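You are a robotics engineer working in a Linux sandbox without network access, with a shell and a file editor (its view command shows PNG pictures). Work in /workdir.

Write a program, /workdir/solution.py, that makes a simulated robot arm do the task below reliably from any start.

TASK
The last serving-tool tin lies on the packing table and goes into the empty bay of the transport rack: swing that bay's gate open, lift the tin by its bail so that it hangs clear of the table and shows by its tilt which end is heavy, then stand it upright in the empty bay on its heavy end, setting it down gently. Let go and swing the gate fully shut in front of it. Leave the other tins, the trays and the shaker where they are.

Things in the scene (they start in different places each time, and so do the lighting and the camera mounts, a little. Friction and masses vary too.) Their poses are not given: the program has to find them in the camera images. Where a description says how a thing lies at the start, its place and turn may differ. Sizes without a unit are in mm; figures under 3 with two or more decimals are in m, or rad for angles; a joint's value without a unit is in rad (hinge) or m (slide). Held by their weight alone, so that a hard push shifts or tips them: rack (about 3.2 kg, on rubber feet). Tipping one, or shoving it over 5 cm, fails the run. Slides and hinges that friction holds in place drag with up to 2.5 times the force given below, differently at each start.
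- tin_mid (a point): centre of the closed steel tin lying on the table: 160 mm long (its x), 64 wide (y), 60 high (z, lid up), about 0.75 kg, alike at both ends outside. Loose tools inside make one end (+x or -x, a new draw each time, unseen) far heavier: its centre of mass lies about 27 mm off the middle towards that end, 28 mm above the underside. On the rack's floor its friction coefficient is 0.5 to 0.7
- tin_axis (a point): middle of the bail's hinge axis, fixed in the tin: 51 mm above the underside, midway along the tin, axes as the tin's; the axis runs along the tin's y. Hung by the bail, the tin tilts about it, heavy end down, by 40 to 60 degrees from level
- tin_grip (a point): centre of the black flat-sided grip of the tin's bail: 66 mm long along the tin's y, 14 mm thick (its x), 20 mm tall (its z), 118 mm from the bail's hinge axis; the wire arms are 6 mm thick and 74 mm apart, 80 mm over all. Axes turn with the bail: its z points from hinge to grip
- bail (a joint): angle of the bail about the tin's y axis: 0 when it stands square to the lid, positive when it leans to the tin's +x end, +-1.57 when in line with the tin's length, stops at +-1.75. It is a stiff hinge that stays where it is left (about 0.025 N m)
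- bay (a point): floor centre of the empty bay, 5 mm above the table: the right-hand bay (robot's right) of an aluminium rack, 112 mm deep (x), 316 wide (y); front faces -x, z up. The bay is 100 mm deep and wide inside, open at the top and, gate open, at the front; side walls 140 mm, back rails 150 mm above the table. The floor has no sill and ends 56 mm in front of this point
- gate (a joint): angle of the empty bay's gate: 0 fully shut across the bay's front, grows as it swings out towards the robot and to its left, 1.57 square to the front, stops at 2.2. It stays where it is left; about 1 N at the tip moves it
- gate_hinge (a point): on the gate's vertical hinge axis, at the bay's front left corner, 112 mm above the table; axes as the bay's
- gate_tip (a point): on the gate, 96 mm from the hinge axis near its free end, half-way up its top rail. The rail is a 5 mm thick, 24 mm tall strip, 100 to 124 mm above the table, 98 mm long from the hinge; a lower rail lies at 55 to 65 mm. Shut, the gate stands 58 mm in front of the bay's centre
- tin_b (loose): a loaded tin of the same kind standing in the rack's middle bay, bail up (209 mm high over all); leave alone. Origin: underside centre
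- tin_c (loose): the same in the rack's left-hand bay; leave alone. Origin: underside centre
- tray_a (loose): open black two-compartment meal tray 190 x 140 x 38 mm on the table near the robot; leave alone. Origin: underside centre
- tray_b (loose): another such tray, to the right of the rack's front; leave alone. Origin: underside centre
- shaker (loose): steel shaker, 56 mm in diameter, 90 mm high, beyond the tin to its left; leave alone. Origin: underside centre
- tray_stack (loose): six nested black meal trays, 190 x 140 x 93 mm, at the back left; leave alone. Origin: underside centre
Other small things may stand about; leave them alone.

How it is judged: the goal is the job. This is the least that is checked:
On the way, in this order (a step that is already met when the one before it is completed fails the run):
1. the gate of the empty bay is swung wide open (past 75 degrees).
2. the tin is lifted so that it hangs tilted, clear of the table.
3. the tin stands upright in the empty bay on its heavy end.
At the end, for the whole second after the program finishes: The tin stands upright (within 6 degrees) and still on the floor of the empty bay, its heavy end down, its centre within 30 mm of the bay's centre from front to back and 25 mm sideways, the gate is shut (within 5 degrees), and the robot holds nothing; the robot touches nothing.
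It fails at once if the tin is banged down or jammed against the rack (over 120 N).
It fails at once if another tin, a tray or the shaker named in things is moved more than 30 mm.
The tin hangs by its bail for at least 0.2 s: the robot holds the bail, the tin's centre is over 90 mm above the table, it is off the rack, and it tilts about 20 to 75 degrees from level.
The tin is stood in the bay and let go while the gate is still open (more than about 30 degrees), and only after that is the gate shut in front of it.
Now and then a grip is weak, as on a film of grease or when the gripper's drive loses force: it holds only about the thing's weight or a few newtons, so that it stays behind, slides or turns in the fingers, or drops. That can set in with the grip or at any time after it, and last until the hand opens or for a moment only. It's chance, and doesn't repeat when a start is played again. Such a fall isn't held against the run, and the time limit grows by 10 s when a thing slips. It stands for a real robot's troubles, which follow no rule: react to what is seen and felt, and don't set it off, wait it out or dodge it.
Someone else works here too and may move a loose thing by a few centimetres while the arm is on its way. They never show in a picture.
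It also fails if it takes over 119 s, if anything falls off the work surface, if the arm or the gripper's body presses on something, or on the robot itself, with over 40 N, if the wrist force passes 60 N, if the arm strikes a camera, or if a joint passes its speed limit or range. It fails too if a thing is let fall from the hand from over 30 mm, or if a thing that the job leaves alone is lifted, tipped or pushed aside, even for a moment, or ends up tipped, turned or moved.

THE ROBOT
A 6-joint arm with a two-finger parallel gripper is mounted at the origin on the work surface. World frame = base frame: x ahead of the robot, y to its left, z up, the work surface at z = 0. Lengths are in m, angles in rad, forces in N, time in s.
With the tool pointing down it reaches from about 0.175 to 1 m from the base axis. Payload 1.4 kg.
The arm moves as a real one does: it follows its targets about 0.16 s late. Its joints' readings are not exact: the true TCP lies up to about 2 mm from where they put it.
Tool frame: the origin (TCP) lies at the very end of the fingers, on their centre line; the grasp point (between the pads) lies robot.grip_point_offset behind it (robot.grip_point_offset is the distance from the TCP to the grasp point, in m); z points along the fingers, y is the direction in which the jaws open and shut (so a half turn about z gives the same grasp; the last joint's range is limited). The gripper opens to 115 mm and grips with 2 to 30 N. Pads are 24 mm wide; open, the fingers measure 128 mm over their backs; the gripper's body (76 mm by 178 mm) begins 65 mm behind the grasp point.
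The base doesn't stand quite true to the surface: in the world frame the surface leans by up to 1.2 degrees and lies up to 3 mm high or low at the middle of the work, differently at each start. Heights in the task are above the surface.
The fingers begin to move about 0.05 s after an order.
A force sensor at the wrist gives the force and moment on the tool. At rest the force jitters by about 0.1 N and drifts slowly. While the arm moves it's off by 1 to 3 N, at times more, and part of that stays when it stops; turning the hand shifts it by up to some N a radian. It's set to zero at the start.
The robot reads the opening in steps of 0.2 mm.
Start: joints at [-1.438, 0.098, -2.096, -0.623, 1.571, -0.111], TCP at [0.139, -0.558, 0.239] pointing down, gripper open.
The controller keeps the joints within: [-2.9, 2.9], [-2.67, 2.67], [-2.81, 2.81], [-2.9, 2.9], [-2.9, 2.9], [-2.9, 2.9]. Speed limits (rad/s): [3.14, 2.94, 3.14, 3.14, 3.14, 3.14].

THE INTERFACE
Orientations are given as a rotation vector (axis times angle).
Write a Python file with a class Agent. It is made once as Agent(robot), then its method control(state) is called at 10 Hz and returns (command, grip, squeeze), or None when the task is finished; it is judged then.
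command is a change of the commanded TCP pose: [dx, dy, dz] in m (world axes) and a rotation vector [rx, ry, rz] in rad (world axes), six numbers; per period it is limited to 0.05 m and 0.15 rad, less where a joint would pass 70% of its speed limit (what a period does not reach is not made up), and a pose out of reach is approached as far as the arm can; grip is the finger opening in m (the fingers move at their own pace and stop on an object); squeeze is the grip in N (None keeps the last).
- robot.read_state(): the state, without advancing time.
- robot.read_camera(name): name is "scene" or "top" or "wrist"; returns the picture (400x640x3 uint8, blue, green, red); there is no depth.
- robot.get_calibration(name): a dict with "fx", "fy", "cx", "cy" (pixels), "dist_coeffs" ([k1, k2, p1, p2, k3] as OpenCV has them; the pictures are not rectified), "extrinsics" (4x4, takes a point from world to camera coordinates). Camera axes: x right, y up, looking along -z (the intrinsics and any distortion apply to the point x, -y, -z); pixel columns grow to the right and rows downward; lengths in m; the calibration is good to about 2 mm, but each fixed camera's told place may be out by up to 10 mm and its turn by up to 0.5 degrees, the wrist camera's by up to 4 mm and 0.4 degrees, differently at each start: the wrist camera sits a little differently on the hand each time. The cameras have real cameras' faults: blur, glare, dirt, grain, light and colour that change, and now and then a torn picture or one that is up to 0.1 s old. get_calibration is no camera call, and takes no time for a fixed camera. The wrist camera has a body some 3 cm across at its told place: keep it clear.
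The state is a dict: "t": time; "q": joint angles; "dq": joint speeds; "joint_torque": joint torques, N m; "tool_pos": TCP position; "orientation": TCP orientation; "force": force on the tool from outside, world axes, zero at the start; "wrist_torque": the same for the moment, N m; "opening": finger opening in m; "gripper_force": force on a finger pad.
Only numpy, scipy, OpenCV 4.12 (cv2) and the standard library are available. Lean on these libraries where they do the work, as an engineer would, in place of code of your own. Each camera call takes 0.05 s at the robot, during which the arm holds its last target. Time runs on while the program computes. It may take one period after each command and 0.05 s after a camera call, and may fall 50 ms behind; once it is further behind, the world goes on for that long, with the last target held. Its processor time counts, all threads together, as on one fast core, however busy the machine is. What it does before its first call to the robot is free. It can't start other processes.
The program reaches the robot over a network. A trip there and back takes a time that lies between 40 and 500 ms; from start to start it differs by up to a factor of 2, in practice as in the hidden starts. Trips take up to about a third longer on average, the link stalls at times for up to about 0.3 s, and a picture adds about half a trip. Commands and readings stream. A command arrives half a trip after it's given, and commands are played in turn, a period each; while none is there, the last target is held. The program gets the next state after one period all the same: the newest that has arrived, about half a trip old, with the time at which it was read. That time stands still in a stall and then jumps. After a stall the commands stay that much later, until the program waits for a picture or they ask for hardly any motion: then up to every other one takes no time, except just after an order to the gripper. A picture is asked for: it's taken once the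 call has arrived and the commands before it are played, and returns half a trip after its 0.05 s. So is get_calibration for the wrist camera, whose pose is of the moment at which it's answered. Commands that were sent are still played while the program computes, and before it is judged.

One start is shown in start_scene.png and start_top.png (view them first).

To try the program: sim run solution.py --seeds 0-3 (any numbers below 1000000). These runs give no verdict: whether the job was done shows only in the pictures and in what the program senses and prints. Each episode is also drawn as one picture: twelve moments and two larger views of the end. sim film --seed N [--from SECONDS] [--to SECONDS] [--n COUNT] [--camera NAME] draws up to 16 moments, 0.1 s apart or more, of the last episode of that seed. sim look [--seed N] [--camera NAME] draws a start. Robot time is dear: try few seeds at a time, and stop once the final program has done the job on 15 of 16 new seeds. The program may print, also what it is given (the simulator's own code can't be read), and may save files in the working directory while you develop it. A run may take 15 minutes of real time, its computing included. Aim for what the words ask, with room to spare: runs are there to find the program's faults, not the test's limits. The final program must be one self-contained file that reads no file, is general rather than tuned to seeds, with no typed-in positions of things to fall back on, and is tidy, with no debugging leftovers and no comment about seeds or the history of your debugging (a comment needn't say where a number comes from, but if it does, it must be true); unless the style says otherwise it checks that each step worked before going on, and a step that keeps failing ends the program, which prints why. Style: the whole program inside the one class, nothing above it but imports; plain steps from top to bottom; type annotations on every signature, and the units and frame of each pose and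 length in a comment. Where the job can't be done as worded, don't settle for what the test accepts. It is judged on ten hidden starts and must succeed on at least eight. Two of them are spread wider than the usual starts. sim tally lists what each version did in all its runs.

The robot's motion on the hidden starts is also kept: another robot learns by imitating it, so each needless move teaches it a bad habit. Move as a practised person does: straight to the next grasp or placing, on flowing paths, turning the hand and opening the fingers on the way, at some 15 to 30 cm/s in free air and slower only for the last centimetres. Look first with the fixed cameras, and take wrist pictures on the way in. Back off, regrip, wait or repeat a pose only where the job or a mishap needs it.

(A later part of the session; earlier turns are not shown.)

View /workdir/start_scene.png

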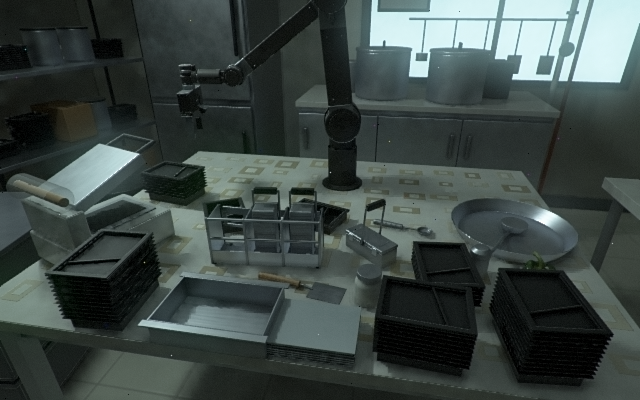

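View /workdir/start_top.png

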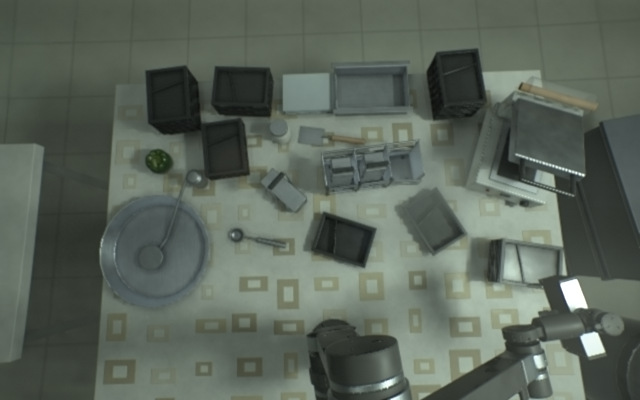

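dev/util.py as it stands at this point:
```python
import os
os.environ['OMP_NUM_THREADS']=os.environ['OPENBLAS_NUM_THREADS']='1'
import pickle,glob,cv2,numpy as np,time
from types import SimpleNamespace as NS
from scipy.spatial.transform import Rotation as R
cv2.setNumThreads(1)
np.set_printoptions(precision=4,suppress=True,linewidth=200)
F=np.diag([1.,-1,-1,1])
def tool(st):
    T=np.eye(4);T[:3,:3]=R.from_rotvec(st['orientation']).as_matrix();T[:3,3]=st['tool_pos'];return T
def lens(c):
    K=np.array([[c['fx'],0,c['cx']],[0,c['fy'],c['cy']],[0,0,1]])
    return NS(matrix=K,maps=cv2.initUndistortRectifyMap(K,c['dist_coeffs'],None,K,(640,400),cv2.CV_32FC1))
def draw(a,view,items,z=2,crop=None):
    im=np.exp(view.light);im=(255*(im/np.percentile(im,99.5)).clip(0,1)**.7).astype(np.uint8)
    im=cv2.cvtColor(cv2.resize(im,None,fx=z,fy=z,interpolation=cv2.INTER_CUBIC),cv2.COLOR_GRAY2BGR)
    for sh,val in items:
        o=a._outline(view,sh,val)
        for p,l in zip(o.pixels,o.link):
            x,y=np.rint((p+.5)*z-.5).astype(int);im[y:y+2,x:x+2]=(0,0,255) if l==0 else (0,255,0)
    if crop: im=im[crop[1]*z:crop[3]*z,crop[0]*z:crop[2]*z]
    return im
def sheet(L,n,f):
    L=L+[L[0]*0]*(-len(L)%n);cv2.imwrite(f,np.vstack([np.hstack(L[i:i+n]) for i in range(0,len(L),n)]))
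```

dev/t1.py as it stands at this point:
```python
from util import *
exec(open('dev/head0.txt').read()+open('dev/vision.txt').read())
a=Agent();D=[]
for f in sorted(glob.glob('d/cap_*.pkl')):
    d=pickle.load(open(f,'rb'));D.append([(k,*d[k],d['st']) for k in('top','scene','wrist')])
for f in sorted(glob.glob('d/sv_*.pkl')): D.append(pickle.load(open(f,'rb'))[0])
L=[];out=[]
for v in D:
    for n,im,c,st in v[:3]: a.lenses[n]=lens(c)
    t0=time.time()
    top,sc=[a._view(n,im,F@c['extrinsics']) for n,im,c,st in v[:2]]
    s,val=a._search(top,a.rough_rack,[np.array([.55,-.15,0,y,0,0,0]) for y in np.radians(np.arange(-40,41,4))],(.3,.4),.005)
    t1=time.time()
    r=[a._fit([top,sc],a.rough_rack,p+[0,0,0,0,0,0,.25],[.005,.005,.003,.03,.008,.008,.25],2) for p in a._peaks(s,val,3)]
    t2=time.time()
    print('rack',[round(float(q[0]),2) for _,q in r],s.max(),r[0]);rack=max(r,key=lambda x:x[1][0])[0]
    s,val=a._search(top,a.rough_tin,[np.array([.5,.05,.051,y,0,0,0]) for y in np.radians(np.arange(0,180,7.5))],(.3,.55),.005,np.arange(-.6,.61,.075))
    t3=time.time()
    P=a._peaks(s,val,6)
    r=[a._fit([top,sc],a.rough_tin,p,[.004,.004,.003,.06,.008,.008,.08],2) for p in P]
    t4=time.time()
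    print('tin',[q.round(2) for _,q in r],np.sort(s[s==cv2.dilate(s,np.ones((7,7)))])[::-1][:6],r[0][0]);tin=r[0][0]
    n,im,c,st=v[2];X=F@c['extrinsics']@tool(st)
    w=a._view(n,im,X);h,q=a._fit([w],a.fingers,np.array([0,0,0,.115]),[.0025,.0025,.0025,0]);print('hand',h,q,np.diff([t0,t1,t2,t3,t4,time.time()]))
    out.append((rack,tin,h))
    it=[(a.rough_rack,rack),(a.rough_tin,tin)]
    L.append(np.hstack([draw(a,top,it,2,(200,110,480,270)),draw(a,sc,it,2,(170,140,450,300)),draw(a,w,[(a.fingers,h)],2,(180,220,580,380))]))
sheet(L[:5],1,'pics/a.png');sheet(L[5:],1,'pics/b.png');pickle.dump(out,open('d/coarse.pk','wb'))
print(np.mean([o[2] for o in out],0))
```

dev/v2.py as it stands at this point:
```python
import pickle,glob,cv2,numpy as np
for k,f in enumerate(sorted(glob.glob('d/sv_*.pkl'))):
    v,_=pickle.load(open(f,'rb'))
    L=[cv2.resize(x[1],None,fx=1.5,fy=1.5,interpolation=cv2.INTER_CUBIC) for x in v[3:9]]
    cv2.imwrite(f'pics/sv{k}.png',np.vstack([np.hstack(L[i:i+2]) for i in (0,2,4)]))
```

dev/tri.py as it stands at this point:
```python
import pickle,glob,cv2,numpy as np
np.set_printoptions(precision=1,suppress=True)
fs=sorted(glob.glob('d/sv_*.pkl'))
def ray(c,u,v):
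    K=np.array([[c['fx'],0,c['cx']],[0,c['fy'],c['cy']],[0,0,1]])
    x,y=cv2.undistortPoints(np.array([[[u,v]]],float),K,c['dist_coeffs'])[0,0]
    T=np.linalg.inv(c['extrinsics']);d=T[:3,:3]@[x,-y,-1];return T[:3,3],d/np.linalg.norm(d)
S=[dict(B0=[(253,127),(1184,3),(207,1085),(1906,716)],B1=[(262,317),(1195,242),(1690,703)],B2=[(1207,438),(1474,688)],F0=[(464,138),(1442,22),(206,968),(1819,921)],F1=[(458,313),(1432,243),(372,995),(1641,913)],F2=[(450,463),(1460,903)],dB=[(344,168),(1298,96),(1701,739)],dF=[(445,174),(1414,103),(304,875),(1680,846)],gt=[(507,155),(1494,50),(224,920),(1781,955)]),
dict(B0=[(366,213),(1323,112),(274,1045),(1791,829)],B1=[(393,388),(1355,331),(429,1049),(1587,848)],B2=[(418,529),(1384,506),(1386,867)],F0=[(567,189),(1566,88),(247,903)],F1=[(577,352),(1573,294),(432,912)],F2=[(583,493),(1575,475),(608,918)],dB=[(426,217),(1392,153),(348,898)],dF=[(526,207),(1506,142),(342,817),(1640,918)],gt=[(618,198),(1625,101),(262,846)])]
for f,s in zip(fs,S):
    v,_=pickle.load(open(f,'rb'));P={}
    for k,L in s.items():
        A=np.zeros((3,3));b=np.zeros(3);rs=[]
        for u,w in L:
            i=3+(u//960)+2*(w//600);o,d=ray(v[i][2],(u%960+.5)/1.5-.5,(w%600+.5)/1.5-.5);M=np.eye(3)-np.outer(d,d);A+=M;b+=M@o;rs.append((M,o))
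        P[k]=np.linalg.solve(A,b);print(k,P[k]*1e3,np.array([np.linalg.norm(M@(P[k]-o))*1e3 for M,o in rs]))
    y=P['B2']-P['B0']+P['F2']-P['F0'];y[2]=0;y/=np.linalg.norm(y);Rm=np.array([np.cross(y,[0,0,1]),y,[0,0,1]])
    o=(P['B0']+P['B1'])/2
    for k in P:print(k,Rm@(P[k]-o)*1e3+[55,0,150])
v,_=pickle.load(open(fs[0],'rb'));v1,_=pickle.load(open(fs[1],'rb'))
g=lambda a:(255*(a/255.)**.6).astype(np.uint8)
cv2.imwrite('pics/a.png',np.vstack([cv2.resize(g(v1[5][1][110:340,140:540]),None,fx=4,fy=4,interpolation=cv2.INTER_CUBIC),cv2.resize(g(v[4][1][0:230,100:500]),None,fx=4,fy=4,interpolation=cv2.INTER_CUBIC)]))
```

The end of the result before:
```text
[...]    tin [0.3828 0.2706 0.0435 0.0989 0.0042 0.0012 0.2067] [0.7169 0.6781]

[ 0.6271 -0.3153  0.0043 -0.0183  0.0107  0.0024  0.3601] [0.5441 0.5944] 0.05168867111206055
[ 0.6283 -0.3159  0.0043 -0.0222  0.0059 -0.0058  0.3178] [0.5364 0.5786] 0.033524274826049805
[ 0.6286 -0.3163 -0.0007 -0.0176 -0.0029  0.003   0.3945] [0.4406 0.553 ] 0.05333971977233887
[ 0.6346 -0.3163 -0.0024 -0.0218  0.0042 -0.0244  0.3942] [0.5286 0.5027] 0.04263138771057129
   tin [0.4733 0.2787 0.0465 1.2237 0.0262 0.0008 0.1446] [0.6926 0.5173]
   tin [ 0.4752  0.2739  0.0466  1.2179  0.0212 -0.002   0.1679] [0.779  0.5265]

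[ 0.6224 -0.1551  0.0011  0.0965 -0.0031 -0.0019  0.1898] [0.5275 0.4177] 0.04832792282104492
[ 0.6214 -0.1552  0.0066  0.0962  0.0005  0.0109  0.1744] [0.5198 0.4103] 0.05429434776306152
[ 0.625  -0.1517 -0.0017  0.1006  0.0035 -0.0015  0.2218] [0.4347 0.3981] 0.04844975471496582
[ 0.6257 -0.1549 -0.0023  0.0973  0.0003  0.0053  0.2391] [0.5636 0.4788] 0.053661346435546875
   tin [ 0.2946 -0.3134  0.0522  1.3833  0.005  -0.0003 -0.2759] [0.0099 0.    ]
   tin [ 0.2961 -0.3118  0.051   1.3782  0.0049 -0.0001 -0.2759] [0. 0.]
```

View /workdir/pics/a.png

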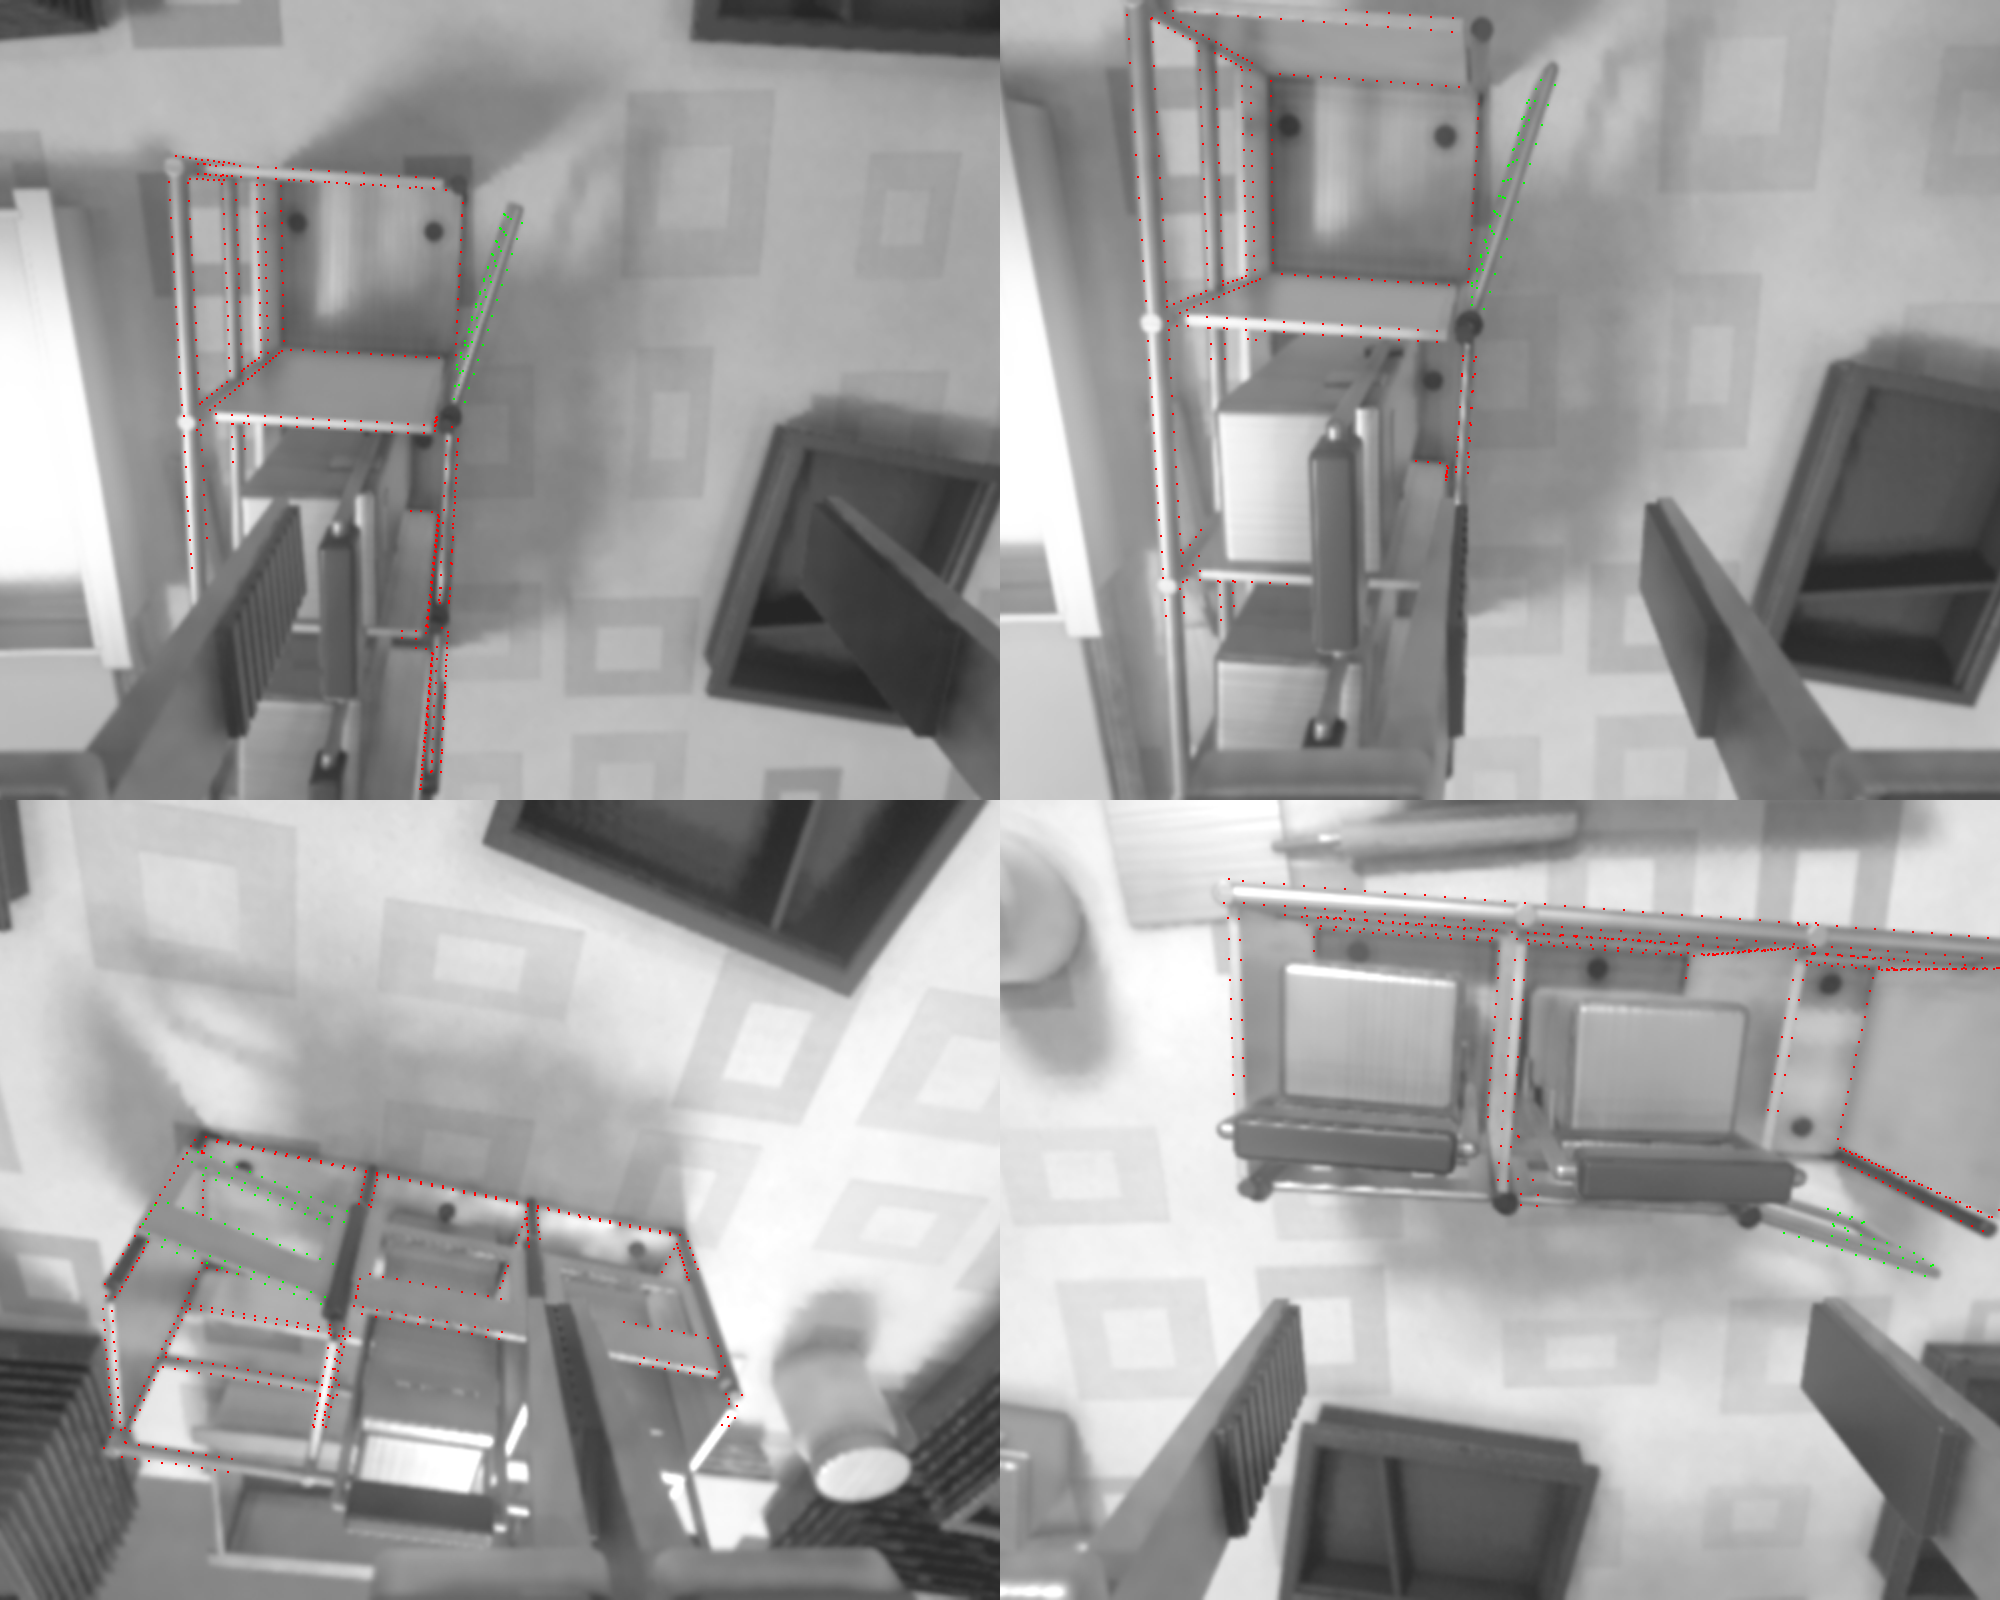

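```bash
cd /workdir; cat > dev/t3.py <<'E'
from util import *
exec(open('dev/head0.txt').read()+open('dev/vision.txt').read())
a=Agent();D=[pickle.load(open(f,'rb'))[0] for f in sorted(glob.glob('d/sv_*.pkl'))]
co=pickle.load(open('d/coarse.pk','rb'))[6:]
a.lenses['wrist']=lens(D[0][2][2])
fs=a._shape([p for l in(0,1) for p in((l,'box',-10.7,10.7,0.2,3,-47.4,-.2),(l,'mask',-10,10,5,8,-80,-3))],a._finger_frames,.002)
V=[];TV=[]
for v in D:
    n,im,c,st=v[2];h,_=a._fit([a._view('wrist',im,F@c['extrinsics']@tool(st))],fs,np.array([0,0,0,.115]),[.0025]*3+[0])
    w=[a._view('wrist',im,F@cal['extrinsics']@tool(st)@a._pose(h[:3])@np.linalg.inv(tool(st)),(tool(st),st['opening'])) for n,im,cal,st in v[3:9]]
    V.append(w[:4]);TV.append(w[4:])
G=dict(fx0=-56,bp0=50,bp1=54,bpz=40,rx=54,rz=146,rr=3.5,mx=54,mz=85,mr=3,wt=2,wx0=-50,wx1=50,wz=140,px=54,pr=4,qx=-54,qr=3.5,hx=-58,hy=52,hr=5,gt=2.5,pitch=104,y0=-52,gz=124,gz0=100,gl=65,gl0=55,ox=-58,fz=5)
def parts(g):
    g=NS(**g);Y=[g.y0+g.pitch*k for k in range(4)]
    P=[(0,'box',g.fx0,56,-54,262,3,g.fz),(0,'box',g.bp0,g.bp1,-52,260,5,g.bpz),(0,'rod',g.rx-g.rr,g.rx+g.rr,-52,260,g.rz-g.rr,g.rz+g.rr),(0,'rod',g.mx-g.mr,g.mx+g.mr,-52,260,g.mz-g.mr,g.mz+g.mr),
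      (1,'box',-g.gt,g.gt,-98,-5,g.gz0,g.gz),(1,'box',-g.gt,g.gt,-98,-5,g.gl0,g.gl),(1,'mask',-2.5,2.5,-98,-88,55,124),(1,'mask',-2.5,2.5,-14,-5,55,124)]
    for y in Y: P+=[(0,'box',g.wx0,g.wx1,y-g.wt,y+g.wt,5,g.wz),(0,'rod',g.px-g.pr,g.px+g.pr,y-g.pr,y+g.pr,3,152),(0,'rod',g.qx-g.qr,g.qx+g.qr,y-g.qr,y+g.qr,3,138)]
    for y in (104,208): P+=[(0,'mask',-34,34,y-36,y+36,5,166),(0,'mask',-36,-10,y-42,y+42,85,214),(0,'box',g.ox-g.gt,g.ox+g.gt,y-46,y+47,g.gz0,g.gz),(0,'mask',-61,-55,y-46,y+47,55,65)]
    return P+[(0,'rod',g.hx-g.hr,g.hx+g.hr,g.hy+k*104-g.hr,g.hy+k*104+g.hr,50,130) for k in range(3)]
def mk(g,sp=.007):
    a.HINGE=np.array([g['hx'],g['hy'],0])/1000;return a._shape(parts(g),a._rack_frames,sp)
def prof(w,sh,val,keep=None):
    o=a._outline(w,sh,val);return o
def ev(w,sh,val):
    o=a._outline(w,sh,val);s=cv2.remap(w.slope,o.pixels[None].astype(np.float32),None,cv2.INTER_CUBIC)[0]
    return (a._edge_strength((s*o.normal).sum(1),(s*o.normal[:,::-1]*[1,-1]).sum(1))-.3).sum()
Pz=[[c[0]]*4 for c in co]
for it in range(3):
    sh=mk(G)
    for i,ws in enumerate(V):
        r,q=a._fit(ws,sh,co[i][0],[.006,.006,.004,.02,.01,.01,.15]);print('J',r,q)
        Pz[i]=[a._fit([w],sh,r,[.002,.002,.001,.005,.003,.003,.01])[0] for w in ws]
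    for k in G:
        if k in('pitch','y0','wz','fz','gz','hx'): continue
        ds=np.array([-8,-6,-4,-3,-2,-1,0,1,2,3,4,6,8] if k in('mz','bpz') and it==0 else [-2,-1,-.5,0,.5,1,2])
        sc=[]
        for d in ds:
            sh=mk({**G,k:G[k]+d});sc.append(sum(ev(w,sh,p) for ws,ps in zip(V,Pz) for w,p in zip(ws,ps)))
        G[k]+=float(ds[np.argmax(sc)])
    print(G,max(sc))
sh=mk(G)
for i,ws in enumerate(V):
    for w in ws: print(*a._fit([w],sh,co[i][0],[.006,.006,.004,.02,.008,.008,.15]))
    print()
sheet([draw(a,w,[(mk(G,.004),p)],2,(80,0,580,400)) for w,p in zip(V[3],Pz[3])],2,'pics/a.png')
T=dict(l=80,w=32,z0=-51,z1=9,gx=7,gy=33,g0=108,g1=128,ay=37,ar=3)
def tp(g):
    g=NS(**g);return a._shape([(0,'box',-g.l,g.l,-g.w,g.w,g.z0,g.z1),(1,'box',-g.gx,g.gx,-g.gy,g.gy,g.g0,g.g1)]+[(1,'rod',-g.ar,g.ar,s*g.ay-g.ar,s*g.ay+g.ar,0,118) for s in(1,-1)],a._tin_frames,.004)
for it in range(2):
    Q=[[a._fit([w],tp(T),c[1],[.008,.008,.004,.04,.008,.008,.1])[0] for w in ws] for ws,c in zip(TV[:3],co)]
    print(np.array(Q))
    for k in T:
        ds=[-2,-1,-.5,0,.5,1,2];sc=[sum(ev(w,tp({**T,k:T[k]+d}),p) for ws,ps in zip(TV,Q) for w,p in zip(ws,ps)) for d in ds];T[k]+=ds[np.argmax(sc)]
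    print(T)
sheet([draw(a,w,[(tp(T),p)],2,(120,0,440,350)) for ws,ps in zip(TV,Q) for w,p in zip(ws,ps)],3,'pics/b.png')
E
python3 dev/t3.py
```

View /workdir/pics/a.png

View /workdir/pics/b.png

```text
J [ 0.6377 -0.2471 -0.0013 -0.0641  0.021  -0.0157  0.233 ] [0.4745 0.3828]
J [ 0.5735 -0.2138 -0.0026  0.0995 -0.0043  0.0033  0.3096] [0.4411 0.4202]
J [ 0.6284 -0.3162 -0.0021 -0.019   0.0043  0.0156  0.3878] [0.4307 0.5444]
J [ 0.6216 -0.1547 -0.0015  0.1038 -0.0038  0.0307  0.2096] [0.4622 0.4357]
{'fx0': -55.5, 'bp0': 51.0, 'bp1': 54.5, 'bpz': 48.0, 'rx': 54.5, 'rz': 146.0, 'rr': 3.0, 'mx': 54.0, 'mz': 85.0, 'mr': 3.5, 'wt': 2.0, 'wx0': -50.5, 'wx1': 49.5, 'wz': 140, 'px': 54.0, 'pr': 4.0, 'qx': -56.0, 'qr': 3.5, 'hx': -58, 'hy': 51.0, 'hr': 4.5, 'gt': 2.0, 'pitch': 104, 'y0': -52, 'gz': 124, 'gz0': 102.0, 'gl': 63.0, 'gl0': 55.0, 'ox': -58.5, 'fz': 5} 2842.9513626625485
J [ 0.6373 -0.2474 -0.0022 -0.0634  0.018   0.0011  0.2406] [0.5001 0.4589]
J [ 0.5728 -0.214  -0.0024  0.0985 -0.006   0.0082  0.3037] [0.4803 0.5377]
J [ 0.6283 -0.3161 -0.0019 -0.0194  0.0037  0.0152  0.3833] [0.4792 0.5939]
J [ 0.6229 -0.1545 -0.0017  0.1047 -0.0033  0.0208  0.2187] [0.4797 0.4706]
{'fx0': -55.0, 'bp0': 51.5, 'bp1': 52.5, 'bpz': 49.0, 'rx': 54.5, 'rz': 146.0, 'rr': 3.0, 'mx': 54.0, 'mz': 87.0, 'mr': 3.5, 'wt': 2.0, 'wx0': -51.5, 'wx1': 49.5, 'wz': 140, 'px': 54.0, 'pr': 4.0, 'qx': -58.0, 'qr': 3.5, 'hx': -58, 'hy': 50.5, 'hr': 4.5, 'gt': 2.0, 'pitch': 104, 'y0': -52, 'gz': 124, 'gz0': 102.5, 'gl': 64.0, 'gl0': 56.0, 'ox': -58.5, 'fz': 5} 3020.5928389767664
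J [ 0.6368 -0.2473 -0.0033 -0.0626  0.0198  0.0059  0.2443] [0.4765 0.4876]
J [ 0.5724 -0.2139 -0.0031  0.0985 -0.0061  0.0143  0.3093] [0.4828 0.5541]
J [ 0.6284 -0.3161 -0.0021 -0.0176  0.0038  0.0147  0.3923] [0.4671 0.6294]
J [ 0.6229 -0.1545 -0.0021  0.1042 -0.0029  0.0193  0.2197] [0.4649 0.466 ]
{'fx0': -55.0, 'bp0': 52.0, 'bp1': 52.0, 'bpz': 50.0, 'rx': 54.5, 'rz': 146.0, 'rr': 3.0, 'mx': 54.0, 'mz': 87.5, 'mr': 3.5, 'wt': 2.0, 'wx0': -52.0, 'wx1': 49.5, 'wz': 140, 'px': 54.0, 'pr': 4.0, 'qx': -58.0, 'qr': 3.5, 'hx': -58, 'hy': 51.0, 'hr': 4.5, 'gt': 2.0, 'pitch': 104, 'y0': -52, 'gz': 124, 'gz0': 102.5, 'gl': 65.0, 'gl0': 56.0, 'ox': -58.0, 'fz': 5} 3105.5112327532934
[ 0.6348 -0.2458 -0.0039 -0.065   0.0236  0.0043  0.2952] [0.5959 0.5584]
[ 0.6364 -0.2472 -0.003  -0.0661  0.0197 -0.005   0.2382] [0.5891 0.5251]
[ 0.6397 -0.2475 -0.004  -0.0681  0.0129 -0.0075  0.2466] [0.5485 0.5127]
[ 0.6395 -0.2488 -0.0035 -0.0649  0.0198 -0.0121  0.256 ] [0.5643 0.6272]

[ 0.5711 -0.2137 -0.0015  0.0995 -0.0019  0.0169  0.2988] [0.5472 0.6909]
[ 0.5713 -0.2148 -0.0004  0.0967 -0.0064  0.0211  0.2901] [0.5246 0.7042]
[ 0.5719 -0.2134 -0.0039  0.0961 -0.008   0.0148  0.2923] [0.4986 0.5292]
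[ 0.5785 -0.2139 -0.0029  0.0967 -0.0059 -0.0194  0.3416] [0.4893 0.5263]

[ 0.627  -0.3151  0.001  -0.0224  0.0081  0.0102  0.363 ] [0.5602 0.6466]
[ 0.6275 -0.3157 -0.0009 -0.0207  0.0089  0.0184  0.36  ] [0.5607 0.7571]
[ 0.6294 -0.3168 -0.0029 -0.0177 -0.0002  0.0098  0.3949] [0.4289 0.6464]
[ 0.6303 -0.3162 -0.0023 -0.0308  0.0039 -0.0065  0.3628] [0.5348 0.4953]

[ 0.6239 -0.1546 -0.001   0.0924 -0.0065 -0.0071  0.205 ] [0.5231 0.5633]
[ 0.6241 -0.1542 -0.0007  0.0999 -0.0014  0.0048  0.2252] [0.519  0.5688]
[ 0.6258 -0.1521 -0.0055  0.0968 -0.0002  0.0102  0.2228] [0.5001 0.4957]
[ 0.6262 -0.1551 -0.0021  0.1001 -0.0003  0.0006  0.2361] [0.5555 0.5236]

[[[ 0.3905  0.2733  0.0453  1.3772 -0.0003 -0.0068 -0.0443]
  [ 0.3965  0.2707  0.0482  1.3808 -0.0032  0.0005 -0.0454]]

 [[ 0.3817  0.2704  0.0427  0.0991 -0.0099  0.0051  0.1869]
  [ 0.3828  0.2706  0.0434  0.1002  0.0032  0.0004  0.207 ]]

 [[ 0.4732  0.2781  0.0471  1.2214  0.0289 -0.0005  0.1483]
  [ 0.4752  0.2738  0.0467  1.2176  0.0211 -0.0015  0.1677]]]
{'l': 80, 'w': 32, 'z0': -50, 'z1': 8.5, 'gx': 6.5, 'gy': 32.5, 'g0': 110, 'g1': 126, 'ay': 37.5, 'ar': 2.5}
[[[ 0.3912  0.2732  0.047   1.3774 -0.0045 -0.0067 -0.0455]
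  [ 0.3966  0.2706  0.0494  1.3799 -0.0045 -0.0025 -0.0469]]

 [[ 0.3821  0.2703  0.0439  0.0998 -0.0079  0.003   0.2066]
  [ 0.383   0.2707  0.0448  0.0999  0.0034  0.0004  0.2086]]

 [[ 0.4736  0.2773  0.0498  1.2155  0.0251 -0.004   0.156 ]
  [ 0.4751  0.2738  0.0479  1.2162  0.0183 -0.0019  0.1711]]]
{'l': 79.5, 'w': 32, 'z0': -50, 'z1': 8.5, 'gx': 6.5, 'gy': 32.5, 'g0': 112, 'g1': 125, 'ay': 37.5, 'ar': 2.5}
```

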